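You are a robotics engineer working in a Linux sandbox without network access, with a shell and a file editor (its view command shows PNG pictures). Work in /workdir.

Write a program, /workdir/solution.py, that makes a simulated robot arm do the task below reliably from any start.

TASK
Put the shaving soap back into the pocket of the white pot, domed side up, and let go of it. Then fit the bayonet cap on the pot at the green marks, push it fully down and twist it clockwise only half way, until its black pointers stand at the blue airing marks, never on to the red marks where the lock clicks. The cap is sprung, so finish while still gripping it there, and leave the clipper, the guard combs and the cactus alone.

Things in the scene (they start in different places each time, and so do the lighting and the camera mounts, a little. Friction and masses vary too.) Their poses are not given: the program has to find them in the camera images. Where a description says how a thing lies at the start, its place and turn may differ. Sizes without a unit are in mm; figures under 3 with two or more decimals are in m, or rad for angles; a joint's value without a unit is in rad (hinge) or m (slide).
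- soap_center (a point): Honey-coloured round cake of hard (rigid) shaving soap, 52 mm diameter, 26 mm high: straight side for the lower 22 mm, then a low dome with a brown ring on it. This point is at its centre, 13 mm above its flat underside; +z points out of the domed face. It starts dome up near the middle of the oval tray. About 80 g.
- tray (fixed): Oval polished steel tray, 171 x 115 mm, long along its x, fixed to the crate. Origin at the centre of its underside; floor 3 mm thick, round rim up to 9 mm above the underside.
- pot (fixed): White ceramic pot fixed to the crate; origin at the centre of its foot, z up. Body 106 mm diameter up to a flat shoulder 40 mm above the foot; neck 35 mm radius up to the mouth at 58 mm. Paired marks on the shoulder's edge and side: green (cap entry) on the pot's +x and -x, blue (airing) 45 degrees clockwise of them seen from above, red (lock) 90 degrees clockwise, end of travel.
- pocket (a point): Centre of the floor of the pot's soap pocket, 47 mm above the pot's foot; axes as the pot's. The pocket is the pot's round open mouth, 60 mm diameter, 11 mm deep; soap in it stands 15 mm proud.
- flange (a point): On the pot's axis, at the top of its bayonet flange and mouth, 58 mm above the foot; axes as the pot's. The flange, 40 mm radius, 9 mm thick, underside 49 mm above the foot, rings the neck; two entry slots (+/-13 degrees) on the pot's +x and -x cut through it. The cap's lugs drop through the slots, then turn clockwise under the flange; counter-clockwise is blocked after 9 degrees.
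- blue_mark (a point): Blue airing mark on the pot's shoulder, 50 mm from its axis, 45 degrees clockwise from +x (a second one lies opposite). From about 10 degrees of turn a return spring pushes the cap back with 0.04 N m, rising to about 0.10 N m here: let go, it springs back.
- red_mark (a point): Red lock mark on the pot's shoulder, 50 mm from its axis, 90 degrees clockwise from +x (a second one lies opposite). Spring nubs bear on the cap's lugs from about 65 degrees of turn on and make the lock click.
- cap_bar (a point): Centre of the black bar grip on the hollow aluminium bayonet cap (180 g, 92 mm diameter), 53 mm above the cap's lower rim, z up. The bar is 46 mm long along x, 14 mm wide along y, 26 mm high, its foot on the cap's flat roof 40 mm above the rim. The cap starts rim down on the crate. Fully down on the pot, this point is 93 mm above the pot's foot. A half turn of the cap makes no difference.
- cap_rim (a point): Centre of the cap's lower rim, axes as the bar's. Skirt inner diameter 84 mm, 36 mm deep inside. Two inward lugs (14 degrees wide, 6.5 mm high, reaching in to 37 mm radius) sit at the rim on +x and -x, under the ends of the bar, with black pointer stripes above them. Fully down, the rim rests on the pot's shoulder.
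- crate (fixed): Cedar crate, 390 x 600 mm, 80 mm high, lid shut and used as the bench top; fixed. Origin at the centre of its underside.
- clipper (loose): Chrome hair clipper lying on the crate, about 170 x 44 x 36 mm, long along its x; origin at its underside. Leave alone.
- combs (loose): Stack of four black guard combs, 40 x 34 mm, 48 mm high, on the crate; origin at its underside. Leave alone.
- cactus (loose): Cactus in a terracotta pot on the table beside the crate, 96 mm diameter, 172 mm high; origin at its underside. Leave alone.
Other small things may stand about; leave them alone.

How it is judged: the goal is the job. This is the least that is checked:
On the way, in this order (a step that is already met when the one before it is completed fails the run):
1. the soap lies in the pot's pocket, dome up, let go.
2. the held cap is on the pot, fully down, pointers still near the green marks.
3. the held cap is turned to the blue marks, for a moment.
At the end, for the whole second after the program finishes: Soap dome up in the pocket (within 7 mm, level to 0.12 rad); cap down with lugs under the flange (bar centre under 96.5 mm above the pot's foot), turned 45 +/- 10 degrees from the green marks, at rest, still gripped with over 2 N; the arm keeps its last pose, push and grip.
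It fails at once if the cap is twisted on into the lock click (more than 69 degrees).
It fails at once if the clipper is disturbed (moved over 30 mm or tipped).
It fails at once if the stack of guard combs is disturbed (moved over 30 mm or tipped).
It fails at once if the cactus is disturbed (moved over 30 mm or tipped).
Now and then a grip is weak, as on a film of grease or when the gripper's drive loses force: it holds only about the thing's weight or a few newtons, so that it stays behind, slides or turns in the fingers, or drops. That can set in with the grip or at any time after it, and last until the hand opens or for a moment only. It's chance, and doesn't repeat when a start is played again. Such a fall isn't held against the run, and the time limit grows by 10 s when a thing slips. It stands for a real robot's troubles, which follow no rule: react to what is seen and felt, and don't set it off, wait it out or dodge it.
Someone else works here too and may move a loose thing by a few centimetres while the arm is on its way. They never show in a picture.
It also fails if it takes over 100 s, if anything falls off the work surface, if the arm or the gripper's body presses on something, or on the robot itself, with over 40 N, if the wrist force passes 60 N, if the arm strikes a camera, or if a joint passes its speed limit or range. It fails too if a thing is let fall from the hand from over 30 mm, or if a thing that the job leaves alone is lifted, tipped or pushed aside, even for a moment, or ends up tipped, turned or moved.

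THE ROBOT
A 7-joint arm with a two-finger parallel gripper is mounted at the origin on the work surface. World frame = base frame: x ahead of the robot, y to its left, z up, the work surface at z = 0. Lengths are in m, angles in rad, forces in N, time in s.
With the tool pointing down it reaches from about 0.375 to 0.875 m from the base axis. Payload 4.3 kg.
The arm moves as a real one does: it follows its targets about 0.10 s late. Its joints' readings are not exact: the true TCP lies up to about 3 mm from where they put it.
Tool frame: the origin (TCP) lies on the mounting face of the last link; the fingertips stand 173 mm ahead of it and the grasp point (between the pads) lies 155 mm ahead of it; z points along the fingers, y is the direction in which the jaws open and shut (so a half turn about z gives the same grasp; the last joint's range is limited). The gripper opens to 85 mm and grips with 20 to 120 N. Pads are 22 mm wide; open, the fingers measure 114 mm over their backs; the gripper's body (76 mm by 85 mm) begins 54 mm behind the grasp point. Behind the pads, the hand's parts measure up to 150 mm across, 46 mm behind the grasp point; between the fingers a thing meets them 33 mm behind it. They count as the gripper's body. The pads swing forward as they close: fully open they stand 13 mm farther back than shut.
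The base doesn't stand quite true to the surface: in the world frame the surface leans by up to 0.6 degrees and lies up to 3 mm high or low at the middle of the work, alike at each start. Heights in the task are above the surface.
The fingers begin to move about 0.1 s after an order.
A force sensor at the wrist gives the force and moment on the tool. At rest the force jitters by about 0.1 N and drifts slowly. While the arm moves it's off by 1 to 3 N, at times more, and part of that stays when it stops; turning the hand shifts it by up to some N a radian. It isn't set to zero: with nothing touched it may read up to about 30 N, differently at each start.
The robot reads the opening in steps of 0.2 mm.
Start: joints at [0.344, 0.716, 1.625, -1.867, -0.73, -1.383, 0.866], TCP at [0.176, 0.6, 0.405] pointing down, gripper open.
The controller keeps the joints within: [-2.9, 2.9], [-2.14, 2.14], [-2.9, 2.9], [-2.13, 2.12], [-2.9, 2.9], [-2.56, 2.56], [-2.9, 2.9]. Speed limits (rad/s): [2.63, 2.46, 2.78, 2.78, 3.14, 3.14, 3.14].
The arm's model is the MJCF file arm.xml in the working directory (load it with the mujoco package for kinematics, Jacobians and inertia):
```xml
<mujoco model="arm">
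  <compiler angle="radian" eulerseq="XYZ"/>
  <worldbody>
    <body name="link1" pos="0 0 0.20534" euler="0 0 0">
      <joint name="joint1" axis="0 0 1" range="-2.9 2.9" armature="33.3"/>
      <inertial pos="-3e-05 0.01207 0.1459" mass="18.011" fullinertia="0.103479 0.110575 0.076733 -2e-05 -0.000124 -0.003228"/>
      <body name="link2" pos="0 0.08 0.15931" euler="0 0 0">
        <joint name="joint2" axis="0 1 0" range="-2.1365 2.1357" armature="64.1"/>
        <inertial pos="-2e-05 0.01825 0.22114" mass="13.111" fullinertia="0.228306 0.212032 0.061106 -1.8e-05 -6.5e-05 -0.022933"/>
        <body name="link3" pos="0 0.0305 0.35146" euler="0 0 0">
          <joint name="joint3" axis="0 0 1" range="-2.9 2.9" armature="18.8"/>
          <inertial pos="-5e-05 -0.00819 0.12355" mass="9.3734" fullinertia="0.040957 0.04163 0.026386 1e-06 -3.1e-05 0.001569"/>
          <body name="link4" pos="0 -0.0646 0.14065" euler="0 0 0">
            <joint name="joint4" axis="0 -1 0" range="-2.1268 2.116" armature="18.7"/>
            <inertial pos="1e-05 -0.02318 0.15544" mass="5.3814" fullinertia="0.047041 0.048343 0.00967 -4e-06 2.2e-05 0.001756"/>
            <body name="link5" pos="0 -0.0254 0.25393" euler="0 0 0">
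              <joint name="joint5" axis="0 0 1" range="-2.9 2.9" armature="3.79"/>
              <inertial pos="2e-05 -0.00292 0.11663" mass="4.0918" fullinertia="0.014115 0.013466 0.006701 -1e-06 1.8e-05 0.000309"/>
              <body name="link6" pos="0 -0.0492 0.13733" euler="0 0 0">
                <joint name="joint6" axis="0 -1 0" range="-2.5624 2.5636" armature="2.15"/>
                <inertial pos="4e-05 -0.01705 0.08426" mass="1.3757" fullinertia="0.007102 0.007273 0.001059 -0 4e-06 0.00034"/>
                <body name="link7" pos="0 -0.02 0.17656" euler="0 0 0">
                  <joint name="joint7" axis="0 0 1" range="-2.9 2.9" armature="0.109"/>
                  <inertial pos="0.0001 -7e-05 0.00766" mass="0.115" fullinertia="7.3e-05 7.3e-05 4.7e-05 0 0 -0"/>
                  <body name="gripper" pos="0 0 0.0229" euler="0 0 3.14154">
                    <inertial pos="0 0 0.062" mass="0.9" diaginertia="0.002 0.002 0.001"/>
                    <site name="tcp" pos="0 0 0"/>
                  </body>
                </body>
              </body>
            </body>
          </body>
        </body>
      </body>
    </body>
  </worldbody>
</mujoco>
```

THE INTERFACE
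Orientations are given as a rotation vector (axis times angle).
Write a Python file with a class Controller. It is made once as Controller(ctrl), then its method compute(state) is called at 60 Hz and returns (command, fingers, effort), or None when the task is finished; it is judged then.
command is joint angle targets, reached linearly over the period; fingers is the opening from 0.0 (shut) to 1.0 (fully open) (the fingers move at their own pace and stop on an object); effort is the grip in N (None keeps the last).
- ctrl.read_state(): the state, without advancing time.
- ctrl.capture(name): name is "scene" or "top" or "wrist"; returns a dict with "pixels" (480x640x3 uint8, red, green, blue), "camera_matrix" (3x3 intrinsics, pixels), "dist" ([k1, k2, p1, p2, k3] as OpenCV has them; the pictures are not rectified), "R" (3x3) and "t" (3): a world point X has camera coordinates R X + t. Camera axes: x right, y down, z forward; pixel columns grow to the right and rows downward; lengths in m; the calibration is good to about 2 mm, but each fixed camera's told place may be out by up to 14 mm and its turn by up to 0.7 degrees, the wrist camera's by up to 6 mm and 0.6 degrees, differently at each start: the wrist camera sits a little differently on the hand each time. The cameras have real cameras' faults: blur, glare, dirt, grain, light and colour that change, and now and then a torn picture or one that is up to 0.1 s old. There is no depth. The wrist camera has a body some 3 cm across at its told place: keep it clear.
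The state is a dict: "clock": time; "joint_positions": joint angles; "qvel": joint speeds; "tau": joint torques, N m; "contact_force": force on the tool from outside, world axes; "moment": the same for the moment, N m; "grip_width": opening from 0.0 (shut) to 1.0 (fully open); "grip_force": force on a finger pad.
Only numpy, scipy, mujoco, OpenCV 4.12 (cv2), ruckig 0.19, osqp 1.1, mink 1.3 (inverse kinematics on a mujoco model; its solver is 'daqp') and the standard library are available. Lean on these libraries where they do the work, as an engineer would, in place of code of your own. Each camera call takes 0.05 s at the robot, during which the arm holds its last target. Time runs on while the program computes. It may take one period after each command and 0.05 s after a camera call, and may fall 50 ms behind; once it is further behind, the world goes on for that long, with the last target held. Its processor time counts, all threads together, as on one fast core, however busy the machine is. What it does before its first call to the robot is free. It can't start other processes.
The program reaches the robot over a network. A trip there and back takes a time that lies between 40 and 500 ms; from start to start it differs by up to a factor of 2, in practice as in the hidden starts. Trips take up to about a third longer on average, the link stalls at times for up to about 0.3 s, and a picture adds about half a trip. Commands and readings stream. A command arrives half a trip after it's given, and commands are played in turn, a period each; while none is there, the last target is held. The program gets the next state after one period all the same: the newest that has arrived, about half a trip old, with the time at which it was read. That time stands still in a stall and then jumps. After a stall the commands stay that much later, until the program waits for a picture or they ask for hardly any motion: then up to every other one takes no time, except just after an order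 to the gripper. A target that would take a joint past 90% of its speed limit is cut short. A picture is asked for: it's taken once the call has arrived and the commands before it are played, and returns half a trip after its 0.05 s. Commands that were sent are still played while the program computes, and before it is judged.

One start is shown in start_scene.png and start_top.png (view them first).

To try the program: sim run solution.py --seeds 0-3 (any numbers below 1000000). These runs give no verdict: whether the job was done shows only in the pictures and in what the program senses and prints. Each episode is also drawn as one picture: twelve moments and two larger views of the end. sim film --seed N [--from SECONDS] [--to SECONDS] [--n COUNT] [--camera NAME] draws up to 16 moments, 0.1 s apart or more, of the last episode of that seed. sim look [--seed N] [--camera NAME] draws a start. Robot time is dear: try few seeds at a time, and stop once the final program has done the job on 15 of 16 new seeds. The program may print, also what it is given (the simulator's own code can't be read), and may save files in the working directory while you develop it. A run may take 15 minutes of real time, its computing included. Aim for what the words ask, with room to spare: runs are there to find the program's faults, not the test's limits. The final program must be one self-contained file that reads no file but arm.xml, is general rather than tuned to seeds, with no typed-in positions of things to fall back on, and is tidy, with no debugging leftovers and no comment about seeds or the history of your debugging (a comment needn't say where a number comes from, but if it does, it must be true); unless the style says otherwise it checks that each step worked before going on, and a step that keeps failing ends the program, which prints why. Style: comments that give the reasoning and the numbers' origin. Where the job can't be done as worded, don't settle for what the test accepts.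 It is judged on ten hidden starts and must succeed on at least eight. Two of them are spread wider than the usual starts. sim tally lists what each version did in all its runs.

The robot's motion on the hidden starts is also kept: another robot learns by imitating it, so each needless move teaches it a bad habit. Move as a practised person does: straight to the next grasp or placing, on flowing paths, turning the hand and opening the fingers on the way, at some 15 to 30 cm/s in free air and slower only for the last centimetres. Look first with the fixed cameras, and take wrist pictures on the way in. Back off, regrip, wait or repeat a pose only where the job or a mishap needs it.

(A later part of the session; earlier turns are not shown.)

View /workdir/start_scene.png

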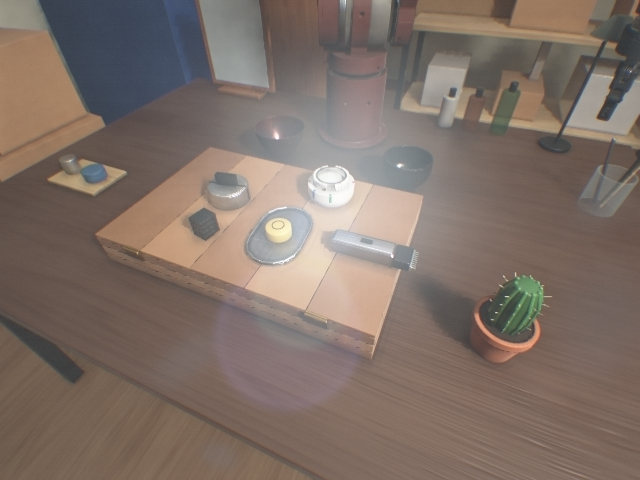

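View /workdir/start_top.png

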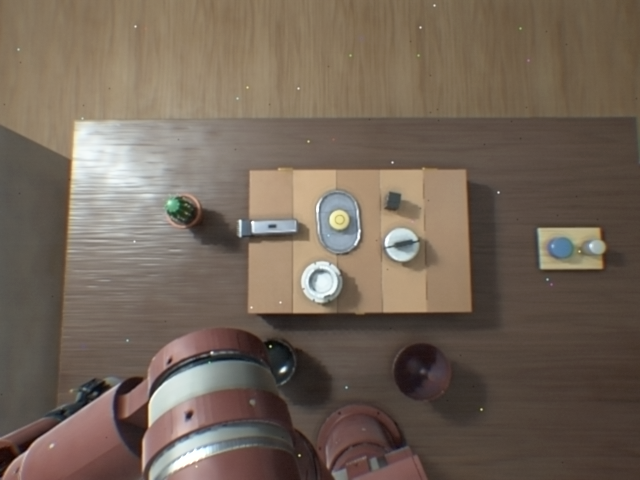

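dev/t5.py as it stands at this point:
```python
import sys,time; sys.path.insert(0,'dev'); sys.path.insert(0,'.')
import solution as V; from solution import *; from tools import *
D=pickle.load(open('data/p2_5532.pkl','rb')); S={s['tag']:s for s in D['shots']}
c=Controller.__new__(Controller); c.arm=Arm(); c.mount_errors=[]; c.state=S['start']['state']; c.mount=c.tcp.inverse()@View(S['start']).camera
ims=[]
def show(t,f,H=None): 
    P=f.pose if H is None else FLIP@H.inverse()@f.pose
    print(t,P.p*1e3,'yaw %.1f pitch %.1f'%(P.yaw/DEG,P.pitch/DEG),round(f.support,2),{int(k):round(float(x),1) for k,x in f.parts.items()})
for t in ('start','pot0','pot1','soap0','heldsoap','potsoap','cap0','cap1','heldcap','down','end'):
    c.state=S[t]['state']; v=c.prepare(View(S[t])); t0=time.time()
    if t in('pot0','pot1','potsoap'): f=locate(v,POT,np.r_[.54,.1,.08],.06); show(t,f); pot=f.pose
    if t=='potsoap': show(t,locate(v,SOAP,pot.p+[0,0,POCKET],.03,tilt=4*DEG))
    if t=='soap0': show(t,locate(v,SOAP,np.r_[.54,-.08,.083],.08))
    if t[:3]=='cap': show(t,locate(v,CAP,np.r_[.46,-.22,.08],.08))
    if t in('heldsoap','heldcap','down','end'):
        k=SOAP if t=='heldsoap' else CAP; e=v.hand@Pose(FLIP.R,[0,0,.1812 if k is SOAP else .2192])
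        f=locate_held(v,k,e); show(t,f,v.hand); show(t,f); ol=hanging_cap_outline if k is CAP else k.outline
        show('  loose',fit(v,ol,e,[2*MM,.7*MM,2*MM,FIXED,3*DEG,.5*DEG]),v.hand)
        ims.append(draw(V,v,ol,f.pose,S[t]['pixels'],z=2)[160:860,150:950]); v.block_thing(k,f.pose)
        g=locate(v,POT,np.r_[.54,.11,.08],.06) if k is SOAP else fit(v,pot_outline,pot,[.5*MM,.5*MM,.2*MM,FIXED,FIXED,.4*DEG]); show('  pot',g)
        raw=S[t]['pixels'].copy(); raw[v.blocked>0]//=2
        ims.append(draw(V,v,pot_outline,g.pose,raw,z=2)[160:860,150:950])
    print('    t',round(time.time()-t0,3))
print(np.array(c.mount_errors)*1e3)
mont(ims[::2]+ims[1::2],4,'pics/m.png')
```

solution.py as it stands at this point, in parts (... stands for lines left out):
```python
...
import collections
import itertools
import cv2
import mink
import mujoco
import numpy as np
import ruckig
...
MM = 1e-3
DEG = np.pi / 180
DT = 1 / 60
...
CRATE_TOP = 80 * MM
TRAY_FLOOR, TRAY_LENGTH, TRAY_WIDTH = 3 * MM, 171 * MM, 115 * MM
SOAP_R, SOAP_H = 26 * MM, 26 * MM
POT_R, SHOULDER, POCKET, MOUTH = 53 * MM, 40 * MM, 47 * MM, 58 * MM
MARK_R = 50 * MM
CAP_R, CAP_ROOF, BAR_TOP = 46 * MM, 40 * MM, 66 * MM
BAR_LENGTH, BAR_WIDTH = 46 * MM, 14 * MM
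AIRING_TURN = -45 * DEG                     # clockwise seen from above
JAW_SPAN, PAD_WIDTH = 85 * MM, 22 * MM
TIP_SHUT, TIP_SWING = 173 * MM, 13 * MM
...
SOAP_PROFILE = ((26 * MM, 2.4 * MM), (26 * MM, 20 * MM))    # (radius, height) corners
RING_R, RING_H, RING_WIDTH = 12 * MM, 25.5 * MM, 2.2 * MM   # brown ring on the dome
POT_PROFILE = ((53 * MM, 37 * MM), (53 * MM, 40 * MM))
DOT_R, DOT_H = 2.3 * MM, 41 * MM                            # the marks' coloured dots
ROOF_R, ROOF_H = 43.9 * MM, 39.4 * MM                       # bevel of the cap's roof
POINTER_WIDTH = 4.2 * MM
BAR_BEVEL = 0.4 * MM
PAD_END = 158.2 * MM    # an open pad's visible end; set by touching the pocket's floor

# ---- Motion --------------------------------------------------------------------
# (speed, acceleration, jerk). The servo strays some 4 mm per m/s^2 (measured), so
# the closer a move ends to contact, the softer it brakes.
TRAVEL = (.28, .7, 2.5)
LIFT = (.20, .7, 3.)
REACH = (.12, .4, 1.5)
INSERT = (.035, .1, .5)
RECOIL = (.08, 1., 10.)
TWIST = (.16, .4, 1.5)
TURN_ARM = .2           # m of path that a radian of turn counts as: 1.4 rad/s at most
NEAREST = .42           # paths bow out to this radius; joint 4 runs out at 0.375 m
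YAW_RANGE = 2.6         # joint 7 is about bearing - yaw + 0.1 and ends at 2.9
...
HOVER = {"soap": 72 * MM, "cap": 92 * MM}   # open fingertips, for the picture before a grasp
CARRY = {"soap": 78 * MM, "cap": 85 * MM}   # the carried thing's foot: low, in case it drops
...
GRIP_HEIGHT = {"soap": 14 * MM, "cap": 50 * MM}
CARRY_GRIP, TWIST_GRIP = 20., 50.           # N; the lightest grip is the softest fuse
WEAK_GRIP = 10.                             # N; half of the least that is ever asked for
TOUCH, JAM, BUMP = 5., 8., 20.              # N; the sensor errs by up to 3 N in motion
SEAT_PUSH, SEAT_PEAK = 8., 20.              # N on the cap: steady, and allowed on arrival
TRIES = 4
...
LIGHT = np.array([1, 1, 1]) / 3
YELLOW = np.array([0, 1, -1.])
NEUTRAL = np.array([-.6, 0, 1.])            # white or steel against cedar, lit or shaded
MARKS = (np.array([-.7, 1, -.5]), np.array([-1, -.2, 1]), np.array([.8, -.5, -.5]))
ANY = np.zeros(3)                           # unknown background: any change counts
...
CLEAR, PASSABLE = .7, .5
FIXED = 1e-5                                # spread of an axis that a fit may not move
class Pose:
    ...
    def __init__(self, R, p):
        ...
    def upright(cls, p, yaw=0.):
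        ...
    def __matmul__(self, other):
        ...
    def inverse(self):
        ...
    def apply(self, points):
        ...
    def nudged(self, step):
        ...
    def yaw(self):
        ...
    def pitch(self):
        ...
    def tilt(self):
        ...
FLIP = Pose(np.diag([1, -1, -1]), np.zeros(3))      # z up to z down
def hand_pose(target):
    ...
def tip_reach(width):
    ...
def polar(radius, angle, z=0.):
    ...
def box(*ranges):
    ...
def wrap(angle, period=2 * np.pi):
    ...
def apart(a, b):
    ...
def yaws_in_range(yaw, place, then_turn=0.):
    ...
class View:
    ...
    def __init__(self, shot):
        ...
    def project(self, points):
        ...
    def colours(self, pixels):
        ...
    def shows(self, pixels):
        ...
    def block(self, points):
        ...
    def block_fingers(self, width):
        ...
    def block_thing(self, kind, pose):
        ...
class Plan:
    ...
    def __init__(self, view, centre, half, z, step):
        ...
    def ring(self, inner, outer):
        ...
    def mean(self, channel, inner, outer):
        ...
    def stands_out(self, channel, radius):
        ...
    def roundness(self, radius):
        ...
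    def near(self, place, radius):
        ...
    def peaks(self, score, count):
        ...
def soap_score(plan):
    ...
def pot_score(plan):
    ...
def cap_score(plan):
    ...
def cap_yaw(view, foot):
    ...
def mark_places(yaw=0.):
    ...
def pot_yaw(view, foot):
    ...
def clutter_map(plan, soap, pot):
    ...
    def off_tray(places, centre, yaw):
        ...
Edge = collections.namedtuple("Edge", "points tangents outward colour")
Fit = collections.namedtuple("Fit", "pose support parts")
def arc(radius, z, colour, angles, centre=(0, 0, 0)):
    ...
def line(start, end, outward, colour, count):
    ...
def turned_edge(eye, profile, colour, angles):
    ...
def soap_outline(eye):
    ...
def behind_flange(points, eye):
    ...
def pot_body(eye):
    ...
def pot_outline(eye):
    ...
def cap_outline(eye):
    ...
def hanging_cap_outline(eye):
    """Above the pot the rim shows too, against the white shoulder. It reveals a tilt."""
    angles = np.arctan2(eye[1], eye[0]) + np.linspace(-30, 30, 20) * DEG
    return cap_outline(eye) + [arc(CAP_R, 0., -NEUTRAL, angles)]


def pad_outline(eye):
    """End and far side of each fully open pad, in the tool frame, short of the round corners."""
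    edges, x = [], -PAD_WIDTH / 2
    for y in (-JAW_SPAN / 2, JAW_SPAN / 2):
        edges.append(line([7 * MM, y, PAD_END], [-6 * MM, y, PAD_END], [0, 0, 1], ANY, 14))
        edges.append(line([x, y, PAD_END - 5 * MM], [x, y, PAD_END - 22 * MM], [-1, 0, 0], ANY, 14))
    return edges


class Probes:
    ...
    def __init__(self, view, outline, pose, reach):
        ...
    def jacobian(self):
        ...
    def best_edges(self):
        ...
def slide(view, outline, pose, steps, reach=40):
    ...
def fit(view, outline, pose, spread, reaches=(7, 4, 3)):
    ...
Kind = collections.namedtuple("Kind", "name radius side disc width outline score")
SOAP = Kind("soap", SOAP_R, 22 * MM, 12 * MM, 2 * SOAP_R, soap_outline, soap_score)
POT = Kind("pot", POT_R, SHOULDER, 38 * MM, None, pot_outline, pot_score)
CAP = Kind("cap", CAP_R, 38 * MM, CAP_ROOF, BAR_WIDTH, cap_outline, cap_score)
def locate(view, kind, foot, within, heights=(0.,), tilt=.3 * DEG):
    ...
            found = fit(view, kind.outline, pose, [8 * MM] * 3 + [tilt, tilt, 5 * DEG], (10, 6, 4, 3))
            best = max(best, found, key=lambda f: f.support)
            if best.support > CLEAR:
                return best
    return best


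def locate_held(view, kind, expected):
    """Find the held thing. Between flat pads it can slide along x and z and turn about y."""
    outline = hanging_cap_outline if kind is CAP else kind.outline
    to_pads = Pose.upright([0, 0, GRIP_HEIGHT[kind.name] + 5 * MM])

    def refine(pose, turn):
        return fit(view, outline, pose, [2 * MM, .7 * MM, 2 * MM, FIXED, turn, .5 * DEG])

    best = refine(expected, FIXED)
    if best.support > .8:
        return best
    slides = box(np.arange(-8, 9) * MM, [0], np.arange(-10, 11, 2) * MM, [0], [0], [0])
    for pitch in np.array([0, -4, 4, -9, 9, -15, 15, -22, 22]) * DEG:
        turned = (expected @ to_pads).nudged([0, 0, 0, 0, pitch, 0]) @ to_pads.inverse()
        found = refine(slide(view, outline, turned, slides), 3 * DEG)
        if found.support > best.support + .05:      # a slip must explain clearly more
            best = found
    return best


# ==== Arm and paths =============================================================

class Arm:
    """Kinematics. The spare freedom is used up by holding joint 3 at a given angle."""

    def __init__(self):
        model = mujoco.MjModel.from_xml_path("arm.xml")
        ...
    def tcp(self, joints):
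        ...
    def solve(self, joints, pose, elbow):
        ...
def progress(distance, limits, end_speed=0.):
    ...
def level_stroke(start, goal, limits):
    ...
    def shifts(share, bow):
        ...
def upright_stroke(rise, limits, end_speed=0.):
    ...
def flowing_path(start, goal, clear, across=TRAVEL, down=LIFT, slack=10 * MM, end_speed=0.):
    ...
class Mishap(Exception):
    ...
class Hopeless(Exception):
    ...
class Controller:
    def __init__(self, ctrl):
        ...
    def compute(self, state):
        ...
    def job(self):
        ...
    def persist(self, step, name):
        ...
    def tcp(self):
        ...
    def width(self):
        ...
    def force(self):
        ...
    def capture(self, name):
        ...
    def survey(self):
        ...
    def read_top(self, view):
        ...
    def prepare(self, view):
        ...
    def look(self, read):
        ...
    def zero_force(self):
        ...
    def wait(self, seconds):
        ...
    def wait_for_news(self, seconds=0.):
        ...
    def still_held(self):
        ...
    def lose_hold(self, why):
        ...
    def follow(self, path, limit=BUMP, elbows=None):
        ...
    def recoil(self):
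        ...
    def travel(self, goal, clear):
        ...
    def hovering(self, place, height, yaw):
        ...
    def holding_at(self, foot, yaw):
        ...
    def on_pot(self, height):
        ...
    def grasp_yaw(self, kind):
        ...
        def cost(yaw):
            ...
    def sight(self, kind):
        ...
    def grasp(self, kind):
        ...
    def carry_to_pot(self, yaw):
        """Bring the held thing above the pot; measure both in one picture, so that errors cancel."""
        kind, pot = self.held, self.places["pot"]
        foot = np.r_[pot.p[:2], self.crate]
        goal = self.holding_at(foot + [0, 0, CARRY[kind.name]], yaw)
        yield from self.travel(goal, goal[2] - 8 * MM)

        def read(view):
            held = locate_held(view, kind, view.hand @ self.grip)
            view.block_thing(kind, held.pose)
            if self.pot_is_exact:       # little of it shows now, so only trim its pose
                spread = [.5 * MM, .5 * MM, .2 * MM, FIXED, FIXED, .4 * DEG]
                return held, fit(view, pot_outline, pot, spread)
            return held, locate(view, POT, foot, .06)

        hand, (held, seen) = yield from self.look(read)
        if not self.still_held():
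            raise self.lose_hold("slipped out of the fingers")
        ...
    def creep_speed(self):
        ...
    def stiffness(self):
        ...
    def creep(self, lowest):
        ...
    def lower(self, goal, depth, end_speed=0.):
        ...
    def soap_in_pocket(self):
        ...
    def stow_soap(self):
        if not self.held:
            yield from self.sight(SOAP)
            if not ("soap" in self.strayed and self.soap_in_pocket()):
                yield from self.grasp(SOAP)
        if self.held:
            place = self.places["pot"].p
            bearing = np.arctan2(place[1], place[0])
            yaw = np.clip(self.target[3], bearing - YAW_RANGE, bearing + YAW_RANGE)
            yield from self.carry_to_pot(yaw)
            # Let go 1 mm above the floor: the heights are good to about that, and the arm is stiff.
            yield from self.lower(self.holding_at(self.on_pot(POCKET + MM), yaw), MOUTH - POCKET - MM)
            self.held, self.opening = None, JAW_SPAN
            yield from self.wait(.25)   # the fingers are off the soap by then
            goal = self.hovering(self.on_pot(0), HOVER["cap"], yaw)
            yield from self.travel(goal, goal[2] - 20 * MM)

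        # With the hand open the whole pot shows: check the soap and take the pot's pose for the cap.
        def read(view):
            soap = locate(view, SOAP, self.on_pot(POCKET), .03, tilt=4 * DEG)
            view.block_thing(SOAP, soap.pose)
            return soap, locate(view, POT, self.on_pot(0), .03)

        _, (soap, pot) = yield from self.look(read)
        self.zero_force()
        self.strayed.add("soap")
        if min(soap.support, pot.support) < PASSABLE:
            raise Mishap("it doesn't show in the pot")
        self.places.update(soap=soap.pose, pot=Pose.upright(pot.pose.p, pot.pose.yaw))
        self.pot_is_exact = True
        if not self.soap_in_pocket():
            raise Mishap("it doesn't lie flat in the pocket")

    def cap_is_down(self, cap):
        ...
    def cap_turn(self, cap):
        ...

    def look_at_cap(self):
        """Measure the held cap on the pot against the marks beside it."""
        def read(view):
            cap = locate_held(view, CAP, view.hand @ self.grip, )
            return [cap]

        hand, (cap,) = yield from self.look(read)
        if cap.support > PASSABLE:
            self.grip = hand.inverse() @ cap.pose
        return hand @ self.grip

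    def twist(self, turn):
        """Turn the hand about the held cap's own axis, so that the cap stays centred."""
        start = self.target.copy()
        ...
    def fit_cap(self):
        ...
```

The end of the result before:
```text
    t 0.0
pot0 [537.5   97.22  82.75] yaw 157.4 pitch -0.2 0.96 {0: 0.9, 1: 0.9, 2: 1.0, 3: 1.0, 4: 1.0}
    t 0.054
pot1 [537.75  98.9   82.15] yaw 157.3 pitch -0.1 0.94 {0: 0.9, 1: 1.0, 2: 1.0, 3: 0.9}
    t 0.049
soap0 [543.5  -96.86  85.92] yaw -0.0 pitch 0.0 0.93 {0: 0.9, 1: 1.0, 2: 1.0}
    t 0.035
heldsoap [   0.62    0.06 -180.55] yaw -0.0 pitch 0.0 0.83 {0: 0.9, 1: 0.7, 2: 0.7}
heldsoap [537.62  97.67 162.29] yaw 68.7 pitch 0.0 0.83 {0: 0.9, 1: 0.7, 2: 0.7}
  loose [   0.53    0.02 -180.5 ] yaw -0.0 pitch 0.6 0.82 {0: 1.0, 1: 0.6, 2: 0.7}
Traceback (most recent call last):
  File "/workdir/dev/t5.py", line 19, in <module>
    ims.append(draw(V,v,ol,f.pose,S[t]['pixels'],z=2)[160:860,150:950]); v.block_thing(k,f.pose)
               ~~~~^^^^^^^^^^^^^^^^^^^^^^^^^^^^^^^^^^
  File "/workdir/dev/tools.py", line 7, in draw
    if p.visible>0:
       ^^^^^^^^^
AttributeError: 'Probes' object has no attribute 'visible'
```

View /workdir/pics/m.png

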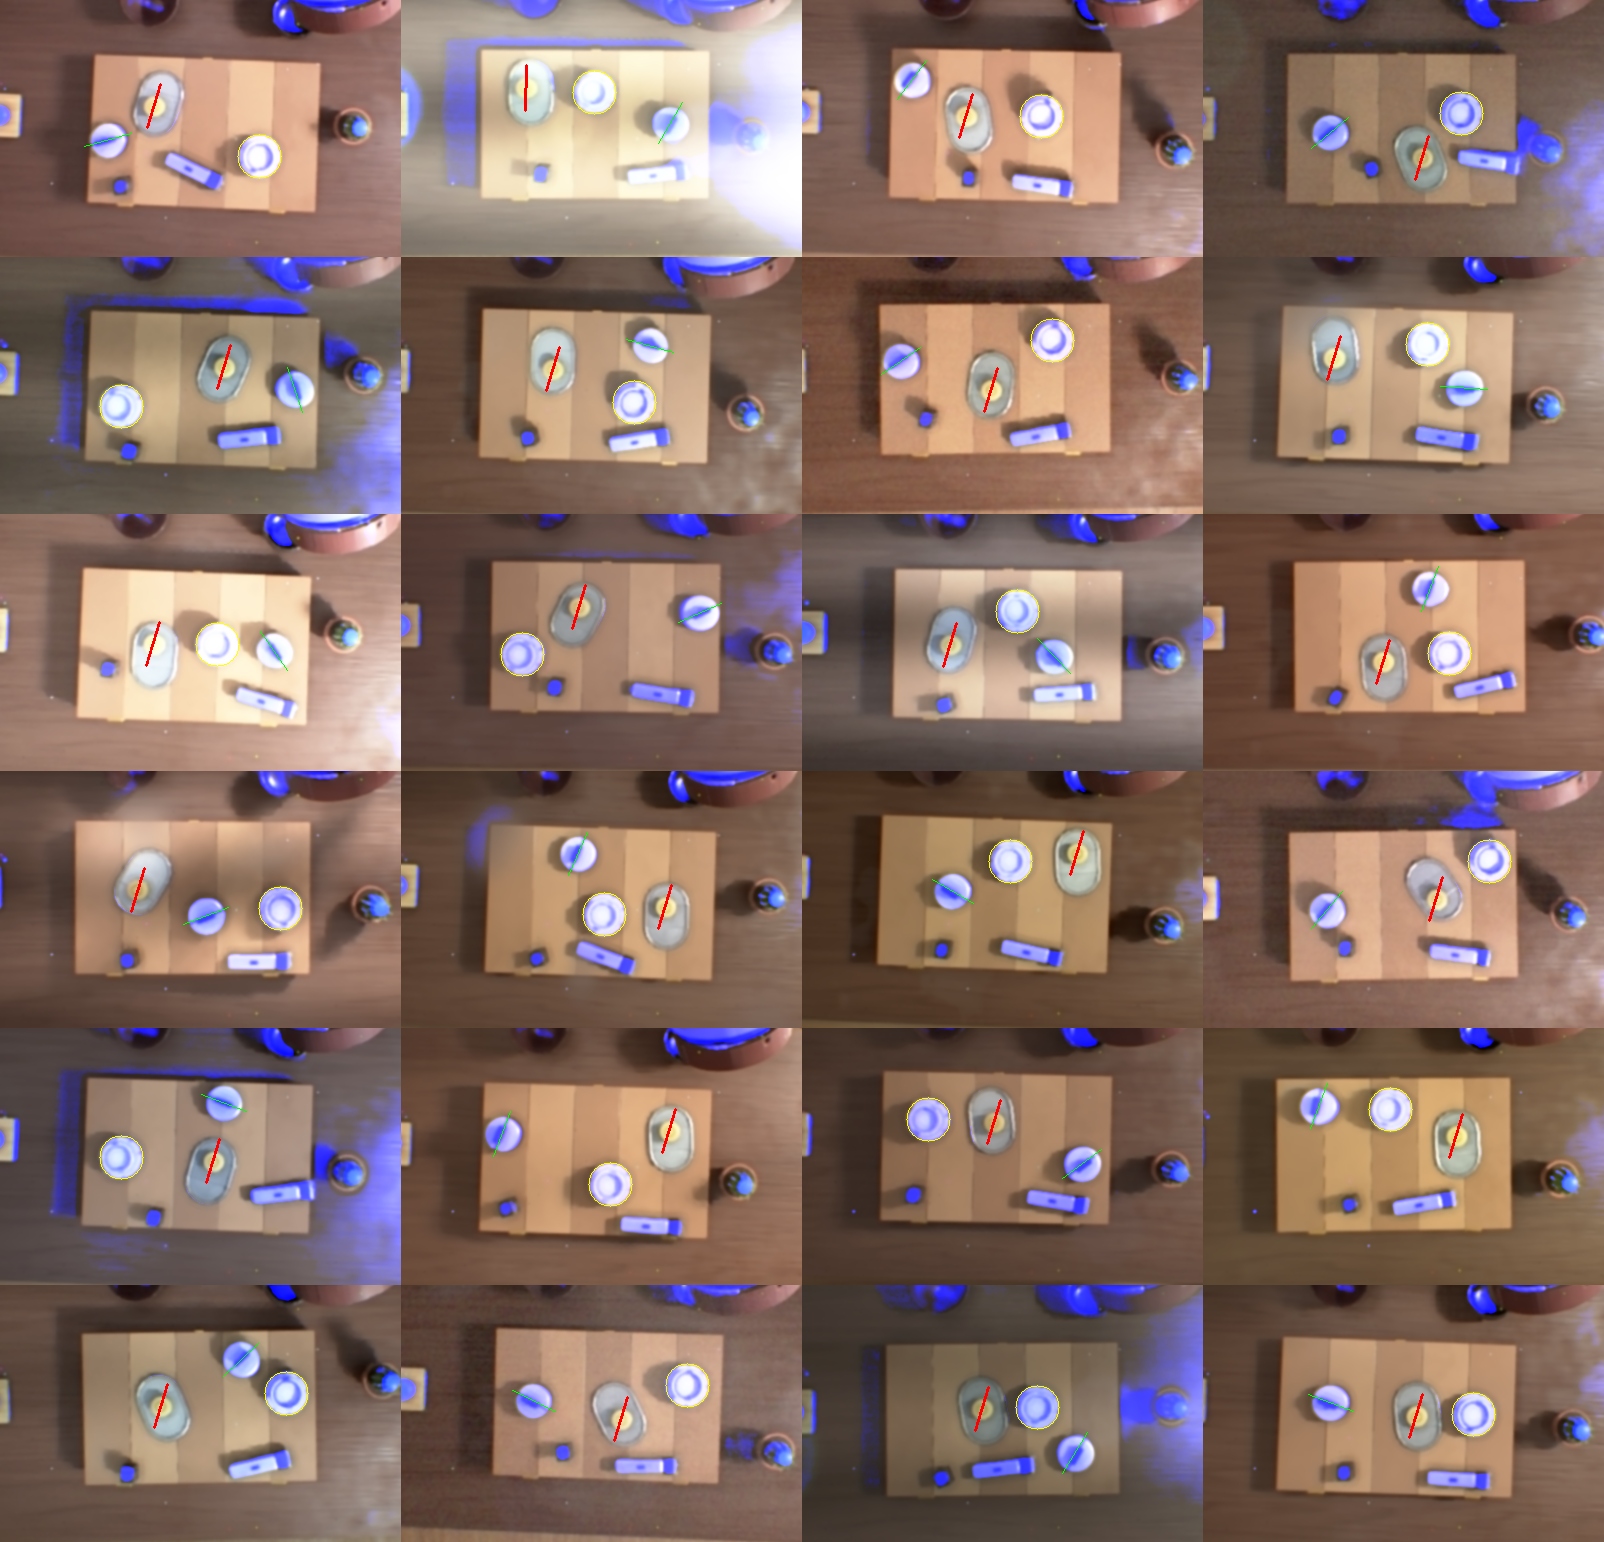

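```bash
cd /workdir; sed -i 's/p.visible>0/p.enough/; s/p.peaks()/p.best_edges()/' dev/tools.py; sed -i 's/mont(ims\[::2\]+ims\[1::2\],4/mont([i[:,100:700] for i in ims[::2]+ims[1::2]],4/' dev/t5.py; python dev/t5.py
```

View /workdir/pics/m.png

```text
    t 0.0
pot0 [537.5   97.22  82.75] yaw 157.4 pitch -0.2 0.96 {0: 0.9, 1: 0.9, 2: 1.0, 3: 1.0, 4: 1.0}
    t 0.048
pot1 [537.75  98.9   82.15] yaw 157.3 pitch -0.1 0.94 {0: 0.9, 1: 1.0, 2: 1.0, 3: 0.9}
    t 0.047
soap0 [543.5  -96.86  85.92] yaw -0.0 pitch 0.0 0.93 {0: 0.9, 1: 1.0, 2: 1.0}
    t 0.033
heldsoap [   0.62    0.06 -180.55] yaw -0.0 pitch 0.0 0.83 {0: 0.9, 1: 0.7, 2: 0.7}
heldsoap [537.62  97.67 162.29] yaw 68.7 pitch 0.0 0.83 {0: 0.9, 1: 0.7, 2: 0.7}
  loose [   0.53    0.02 -180.5 ] yaw -0.0 pitch 0.6 0.82 {0: 1.0, 1: 0.6, 2: 0.7}
  pot [537.41  97.14  82.22] yaw 157.5 pitch -0.1 0.98 {0: 1.0, 1: 1.0, 2: 1.0, 3: 1.0, 4: 1.0}
    t 0.109
potsoap [537.43  97.14  82.26] yaw 157.5 pitch -0.2 0.93 {0: 0.9, 1: 1.0, 2: 1.0, 3: 1.0, 4: 0.8}
potsoap [535.64  96.4  128.06] yaw -0.0 pitch 2.2 0.84 {0: 0.9, 1: 0.8, 2: 0.8}
    t 0.076
cap0 [ 453.78 -233.84   82.23] yaw 144.4 pitch -0.1 0.86 {0: 0.8, 1: 0.8, 2: 1.0, 3: 1.0}
    t 0.045
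cap1 [ 455.24 -232.41   83.1 ] yaw 143.9 pitch -0.0 0.93 {0: 0.9, 1: 1.0, 2: 1.0, 3: 1.0}
    t 0.047
heldcap [  -0.14    0.19 -215.46] yaw -0.2 pitch 1.6 0.77 {0: 0.6, 1: 0.0, 2: 0.7, 3: 1.0, 4: 1.0}
heldcap [536.69  97.07 173.25] yaw -22.8 pitch 1.6 0.77 {0: 0.6, 1: 0.0, 2: 0.7, 3: 1.0, 4: 1.0}
  loose [  -0.46    0.75 -219.21] yaw -0.2 pitch 1.4 0.82 {0: 0.9, 1: 1.0, 2: 0.0, 3: 1.0, 4: 1.0}
  pot [537.29  98.54  82.28] yaw 157.5 pitch -0.2 0.98 {0: 1.0, 1: 1.0, 2: 1.0}
    t 0.183
down [  -4.09    0.65 -216.41] yaw -0.4 pitch 6.7 0.84 {0: 0.9, 1: 0.5, 2: 1.0, 3: 1.0, 4: 0.7}
down [534.29  99.41 124.3 ] yaw -22.9 pitch 6.6 0.84 {0: 0.9, 1: 0.5, 2: 1.0, 3: 1.0, 4: 0.7}
  loose [   0.22    0.56 -218.93] yaw -0.5 pitch 0.4 0.76 {0: 0.9, 1: 1.0, 2: 1.0, 3: 1.0, 4: 0.2}
  pot [537.42  98.39  82.27] yaw 157.4 pitch -0.2 0.88 {0: 0.9, 1: 0.7, 2: 1.0}
    t 0.173
end [  -3.58    0.21 -217.06] yaw 0.1 pitch 5.4 0.83 {0: 0.8, 1: 0.5, 2: 1.0, 3: 0.8, 4: 0.8}
end [537.5  100.93 123.66] yaw -67.2 pitch 5.3 0.83 {0: 0.8, 1: 0.5, 2: 1.0, 3: 0.8, 4: 0.8}
  loose [   0.23    0.16 -219.08] yaw -0.0 pitch -0.1 0.73 {0: 1.0, 1: 0.0, 2: 1.0, 3: 0.9, 4: 0.1}
  pot [537.98  98.66  82.28] yaw 157.4 pitch -0.2 0.85 {0: 0.9, 1: 1.0, 2: 0.8, 3: 0.8}
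    t 0.263
[[ 3.78  0.56 -4.57]
 [ 3.65  0.72 -4.58]
 [ 3.75  0.68 -4.61]
 [ 3.68  0.74 -4.61]
 [ 3.65  0.74 -4.64]
 [ 3.66  0.64 -4.36]]
```

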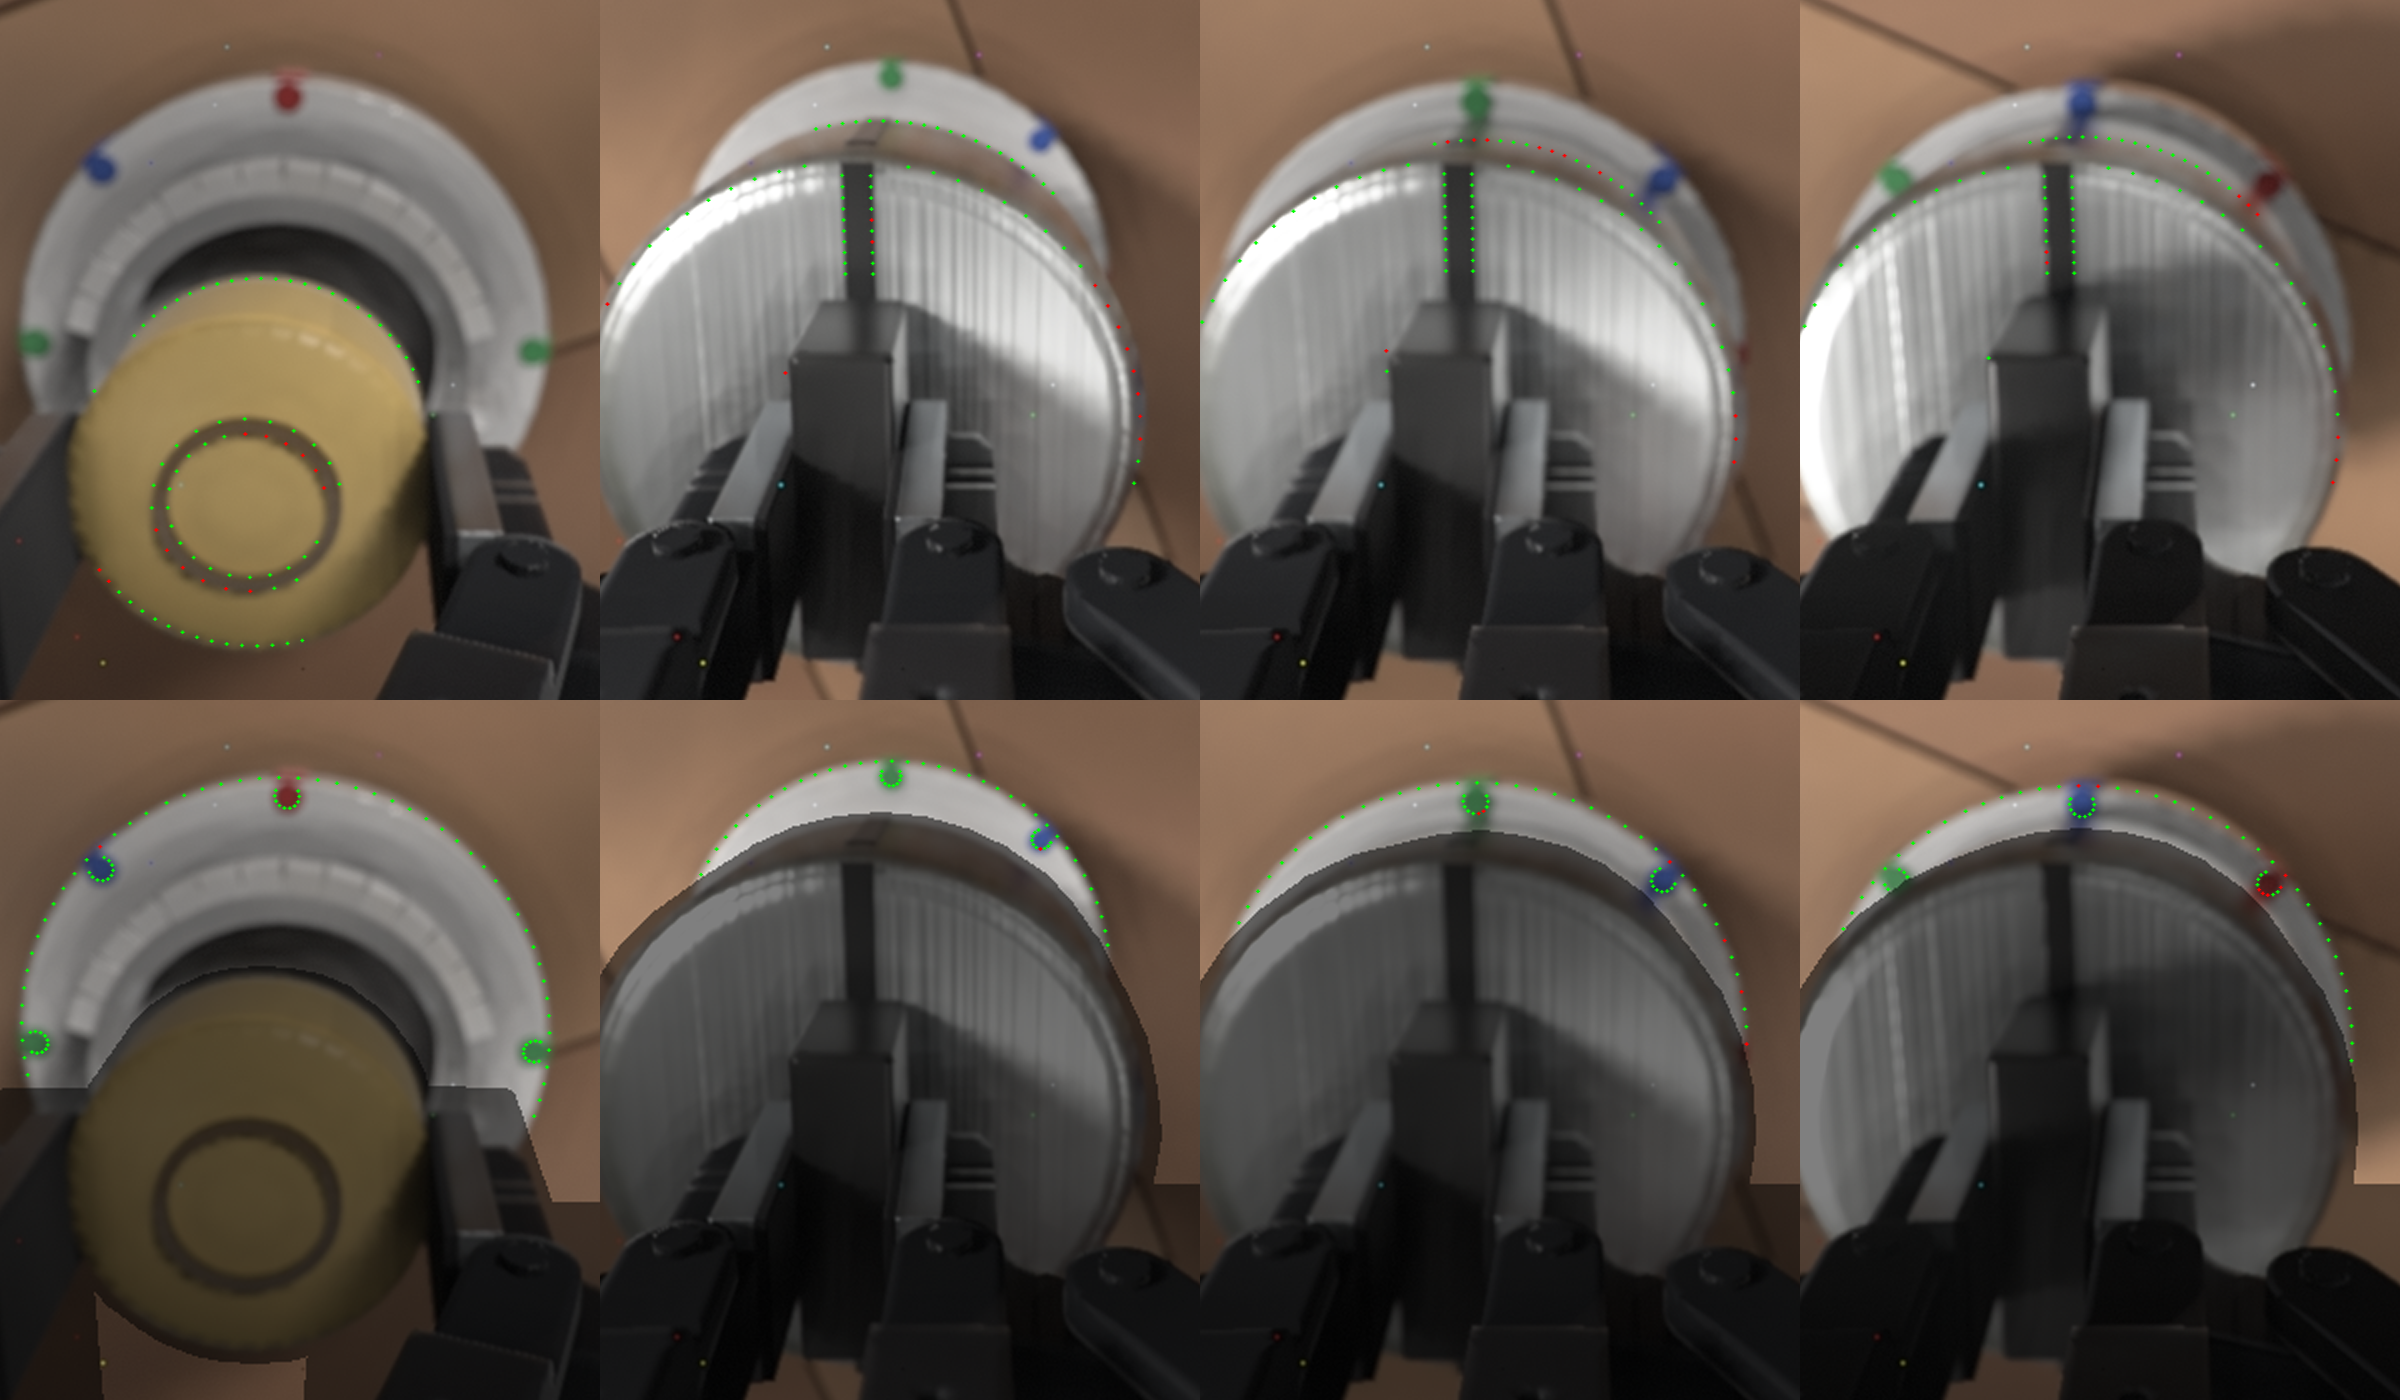

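```bash
cd /workdir; python - <<'E'
s=open('solution.py').read()
a=s.index('def locate_held'); b=s.index('# ==== Arm and paths')
s=s[:a]+'''def locate_held(view, kind, expected, hanging=True):
    """Find the held thing. Between flat pads it can slide along x and z and turn about y."""
    slides = box(np.arange(-8, 9) * MM, [0], np.arange(-10, 11, 2) * MM, [0], [0], [0])

    def refine(outline, pose, turn=FIXED):
        return fit(view, outline, pose, [2 * MM, .7 * MM, 2 * MM, FIXED, turn, .5 * DEG])

    def has_turned(found):      # less than this is within the scatter of the fit
        return abs((expected.inverse() @ found.pose).pitch) > 2.5 * DEG

    # A slip is believed only if it explains clearly more of the picture.
    best = refine(kind.outline, expected)
    slid = refine(kind.outline, slide(view, kind.outline, expected, slides))
    if slid.support > best.support + .1:
        best = slid
    if not hanging:
        return best
    outline = hanging_cap_outline if kind is CAP else kind.outline
    turned = refine(outline, best.pose, 3 * DEG)
    if turned.support < CLEAR or turned.parts.get(max(turned.parts), 0) < .5:
        pads = Pose.upright([0, 0, GRIP_HEIGHT[kind.name] + 5 * MM])
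        for pitch in np.array([-4, 4, -9, 9, -15, 15, -22, 22]) * DEG:
            guess = (expected @ pads).nudged([0, 0, 0, 0, pitch, 0]) @ pads.inverse()
            found = refine(outline, slide(view, outline, guess, slides), 3 * DEG)
            if found.support > turned.support + .1:
                turned = found
    return turned if has_turned(turned) and turned.support > best.support - .05 else best


'''+s[b:]
s=s.replace("edges, x = [], -PAD_WIDTH / 2","edges, x = [], -PAD_SIDE")
s=s.replace("PAD_END = 158.2","PAD_SIDE = 10.3 * MM                                        # a pad's rounded side\nRIM_R = 45.3 * MM\nPAD_END = 158.2")
s=s.replace("arc(CAP_R, 0., -NEUTRAL","arc(RIM_R, 0., -NEUTRAL")
s=s.replace("""        def read(view):
            cap = locate_held(view, CAP, view.hand @ self.grip, )
            return [cap]

        hand, (cap,) = yield from self.look(read)
""","""        hand, (cap,) = yield from self.look(
            lambda view: [locate_held(view, CAP, view.hand @ self.grip, hanging=False)])
""")
open('solution.py','w').write(s)
E
cat > dev/wrap.py <<'E'

import pickle as _pk
np.set_printoptions(precision=1,suppress=True,linewidth=170)
_Base=Controller
class _Ctl:
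    def __init__(s,c,o): s.c,s.o=c,o
    def read_state(s): return s.c.read_state()
    def capture(s,n):
        r=s.c.capture(n); s.o.shots.append(dict(r,cam=n,state=s.c.read_state(),target=s.o.target.copy(),grip=None if s.o.grip is None else (s.o.grip.R,s.o.grip.p),held=s.o.held and s.o.held.name,places={k:(v.R,v.p) for k,v in s.o.places.items()})); return r
class Controller(_Base):
    def __init__(s,c):
        s.shots=[]; s.log=[]; super().__init__(_Ctl(c,s))
    def say(s,*a): print('%5.1f'%s.state['clock'],*a)
    def survey(s):
        super().survey(); s.say('lag %.2f'%s.lag,{k:v.p[:2]*1e3 for k,v in s.places.items()},'capyaw %.0f'%(s.places['cap'].yaw/DEG)); s.id=int(abs(s.places['soap'].p[0]*4e5+s.places['pot'].p[1]*400)); print('id',s.id)
    def look(s,read):
        n=len(s.shots); hand,fits=yield from super().look(read)
        s.say('look x%d'%(len(s.shots)-n),*['| %s y%.1f t%.1f s%.2f'%(f.pose.p*1e3,f.pose.yaw/DEG,f.pose.tilt/DEG,f.support) for f in fits])
        if s.held: d=(hand@s.grip).inverse()@fits[0].pose; print('        vs expected',d.p*1e3,'pitch %.1f'%(d.pitch/DEG),'grip %.1f N %.1f mm'%(s.state['grip_force'],s.width*1e3),'F',s.force, 'dpot',(fits[-1].pose.p-s.places['pot'].p)*1e3)
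        return hand,fits
    def creep(s,lo):
        r=yield from super().creep(lo); s.say('creep',r,'foot-seat %.1f'%(((s.tcp@s.grip).p[2]-s.on_pot(SHOULDER)[2])*1e3),s.force,'r %.2f'%np.hypot(*s.target[:2])); return r
    def compute(s,st):
        r=super().compute(st); s.log.append((st,s.target.copy(),s.joints.copy(),s.opening,s.force))
        if r is None:
            print('mount',np.array(s.mount_errors).ravel()*1e3); _pk.dump(dict(shots=s.shots,log=s.log),open('/workdir/data/r_%d.pkl'%getattr(s,'id',0),'wb'))
        return r
E
cat > dev/go.sh <<'E'
#!/bin/bash
cd /workdir; cat solution.py dev/wrap.py $2 > dev/logged.py; sim run dev/logged.py --seeds $1
E
chmod +x dev/go.sh; python dev/t5.py | grep -E "held|down|end|loose|pot"; dev/go.sh 13-15
```

```text
pot0 [537.72  97.86  82.83] yaw 157.4 pitch -0.2 0.97 {0: 0.9, 1: 1.0, 2: 1.0, 3: 1.0, 4: 1.0}
pot1 [538.19  98.35  82.14] yaw 157.3 pitch -0.0 0.96 {0: 0.9, 1: 1.0, 2: 1.0, 3: 1.0}
heldsoap [   1.32    0.06 -180.52] yaw -0.0 pitch 0.0 0.81 {0: 0.9, 1: 0.7, 2: 0.7}
heldsoap [537.87  98.32 162.31] yaw 68.7 pitch 0.0 0.81 {0: 0.9, 1: 0.7, 2: 0.7}
  loose [   1.19    0.03 -180.6 ] yaw -0.0 pitch 0.6 0.79 {0: 0.9, 1: 0.7, 2: 0.7}
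  pot [537.68  97.79  82.24] yaw 157.5 pitch -0.1 0.99 {0: 1.0, 1: 1.0, 2: 1.0, 3: 1.0, 4: 1.0}
potsoap [537.68  97.77  82.29] yaw 157.5 pitch -0.2 0.97 {0: 1.0, 1: 1.0, 2: 1.0, 3: 1.0, 4: 1.0}
potsoap [535.89  97.07 128.04] yaw -0.0 pitch 2.1 0.78 {0: 0.8, 1: 0.8, 2: 0.8}
heldcap [   1.24    0.73 -219.58] yaw -0.3 pitch 0.0 0.69 {0: 0.8, 1: 1.0, 2: 0.0, 3: 1.0}
heldcap [538.17  97.03 169.13] yaw -22.9 pitch 0.0 0.69 {0: 0.8, 1: 1.0, 2: 0.0, 3: 1.0}
  loose [   1.1     0.47 -218.21] yaw -0.2 pitch 0.4 0.73 {0: 0.7, 1: 1.0, 2: 0.2, 3: 1.0, 4: 1.0}
  pot [537.89  98.43  82.31] yaw 157.4 pitch -0.2 0.98 {0: 1.0, 1: 1.0, 2: 1.0}
down [   1.22    0.56 -219.07] yaw -0.5 pitch 0.0 0.92 {0: 0.9, 1: 1.0, 2: 0.9, 3: 1.0}
down [539.16  97.29 121.64] yaw -23.1 pitch -0.0 0.92 {0: 0.9, 1: 1.0, 2: 0.9, 3: 1.0}
  loose [  -2.52    0.76 -218.35] yaw -0.3 pitch 5.2 0.82 {0: 0.9, 1: 0.5, 2: 1.0, 3: 1.0, 4: 0.5}
  pot [538.03  98.23  82.29] yaw 157.4 pitch -0.2 0.92 {0: 0.9, 1: 1.0, 2: 1.0}
end [   0.83    0.15 -219.02] yaw 0.0 pitch 0.0 0.92 {0: 1.0, 1: 0.0, 2: 1.0, 3: 0.7}
end [539.15  96.84 121.7 ] yaw -67.4 pitch -0.0 0.92 {0: 1.0, 1: 0.0, 2: 1.0, 3: 0.7}
  loose [  -2.22    0.23 -218.24] yaw 0.2 pitch 4.2 0.86 {0: 0.9, 1: 0.0, 2: 1.0, 3: 0.8, 4: 0.8}
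  pot [538.3   98.16  82.29] yaw 157.4 pitch -0.2 0.93 {0: 0.9, 1: 1.0, 2: 1.0, 3: 1.0}
seed 13: ran (30.46 s, 0.15 s of it while the program computed)
  peaks (forces smoothed over 0.04 s; joint_speed as a share of its limit): {'wrist_N': 29.96, 'joint_speed': 0.42}; upsets: ['cap was moved 32 mm at 4.3 s']
  printed:
      0.9 lag 0.47 {'cap': array([ 595. , -167.5]), 'pot': array([545. , 167.5]), 'soap': array([657.5,  67.5])} capyaw 130
    id 263067
      5.0 look x1 | [641.5  56.8  85.7] y-0.0 t0.1 s0.89
      9.0 look x1 | [545.4 168.5 163.1] y73.6 t0.0 s0.97 | [526.8 154.8  83. ] y163.2 t0.0 s0.97
            vs expected [0.7 0.1 1.9] pitch 0.0 grip 21.0 N 50.6 mm F [-0.   0.  -0.6] dpot [-18.2 -12.7   3. ]
     12.1 look x1 | [526.  153.2 128.7] y-0.0 t1.8 s0.94 | [526.6 154.5  82.5] y163.2 t0.1 s0.99
     14.6 look x1 | [ 559.9 -205.    81.4] y130.3 t0.1 s0.82
     22.5 look x1 | [527.9 153.9 168.5] y-17.3 t0.0 s0.84 | [526.6 154.1  82.5] y162.9 t0.0 s0.96
            vs expected [0.5 0.4 0.7] pitch 0.0 grip 20.8 N 13.3 mm F [ 0.4  1.6 -0.6] dpot [ 0.1 -0.4  0. ]
     26.4 creep True foot-seat -0.8 [-0.6 -0.2  6. ] r 0.55
     28.9 look x1 | [526.5 154.3 121.9] y-61.4 t0.1 s0.94
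            vs expected [-0.3 -0.5  0.1] pitch -0.0 grip 52.0 N 12.9 mm F [ 3.2  1.  28.1] dpot [-0.2  0.2 39.4]
    Done: the cap is held 44.3 degrees from the green marks.
    mount [ 0.7  4.1 -2.7  0.9  4.1 -3.2  0.9  4.1 -3.1  1.   4.  -3.7]
seed 14: ran (27.02 s, 0.05 s of it while the program computed)
  peaks (forces smoothed over 0.04 s; joint_speed as a share of its limit): {'wrist_N': 28.72, 'joint_speed': 0.31}
  printed:
      1.0 lag 0.47 {'cap': array([560., 250.]), 'pot': array([ 617.5, -187.5]), 'soap': array([510. ,  67.5])} capyaw 20
    id 203925
      4.7 look x1 | [508.6  56.6  87.6] y-0.0 t0.1 s0.88
      9.2 look x1 | [ 617.  -186.8  163.1] y73.6 t0.0 s0.87 | [ 614.7 -202.6   81.7] y24.5 t0.1 s0.83
            vs expected [ 0.6 -0.1  0.2] pitch 0.0 grip 21.0 N 50.6 mm F [ 0.1  0.3 -0.8] dpot [ -2.8 -15.1   1.7]
    11.9 s, putting the soap in the pocket: the hand met something.
     14.0 look x3 | [ 607.3 -215.3   92.7] y-0.0 t0.0 s0.25
     16.1 look x1 | [ 612.3 -203.2  128.1] y-0.0 t0.1 s0.99
    20.9 s, putting the soap in the pocket: the hand met something.
    23.2 s, putting the soap in the pocket: the hand met something.
    25.4 s, putting the soap in the pocket: the hand met something.
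    Stopped: putting the soap in the pocket failed 4 times.
    mount [-1.8  2.4 -1.7 -1.7  2.5 -1.6 -1.8  2.5 -1.7 -1.8  2.5 -1.7 -1.8  2.5 -1.7 -2.1  2.5 -1.2]
seed 15: ran (25.27 s, 0.06 s of it while the program computed)
  peaks (forces smoothed over 0.04 s; joint_speed as a share of its limit): {'wrist_N': 27.1, 'joint_speed': 0.5}
  printed:
      0.8 lag 0.39 {'cap': array([462.5, 147.5]), 'pot': array([607.5, 110. ]), 'soap': array([ 530., -100.])} capyaw 76
    id 212044
      5.0 look x1 | [ 525.4 -106.9   86.4] y-0.0 t0.2 s0.86
      9.1 look x1 | [607.2 109.6 162.3] y73.6 t0.0 s0.93 | [602.6 104.   82.5] y148.3 t0.1 s0.95
            vs expected [0.6 0.1 0.9] pitch 0.0 grip 21.0 N 50.6 mm F [-0.  -0.1 -0.5] dpot [-4.9 -6.   2.5]
     12.1 look x1 | [600.9 102.6 128.7] y-0.0 t2.5 s0.91 | [602.5 104.1  82.1] y148.2 t0.2 s0.96
     14.0 look x1 | [455.3 141.1  82.2] y75.8 t0.2 s0.85
     18.1 look x1 | [600.7 105.2 171.2] y148.8 t0.1 s0.72 | [603.6 103.3  82.2] y148.3 t0.0 s0.98
            vs expected [1.  0.3 1.4] pitch 0.0 grip 21.2 N 13.3 mm F [-0.8 -0.4 -2. ] dpot [ 1.1 -0.7  0. ]
     21.4 creep True foot-seat -0.5 [ 1.  -0.6  5.6] r 0.61
     23.8 look x1 | [604.1 103.8 122.4] y103.8 t0.0 s0.73
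            vs expected [0.2 0.1 1.1] pitch 0.0 grip 57.8 N 12.7 mm F [-2.2 -0.5 28.7] dpot [ 0.5  0.4 40.2]
    Done: the cap is held 44.5 degrees from the green marks.
    mount [ 1.9 -4.3 -4.3  2.  -4.1 -4.7  1.9 -4.1 -4.5  1.9 -4.1 -4.2]
seed 13 drawn, picture: /workdir/pics/film_7_13.png
seed 14 drawn, picture: /workdir/pics/film_7_14.png
seed 15 drawn, picture: /workdir/pics/film_7_15.png
3 run
```

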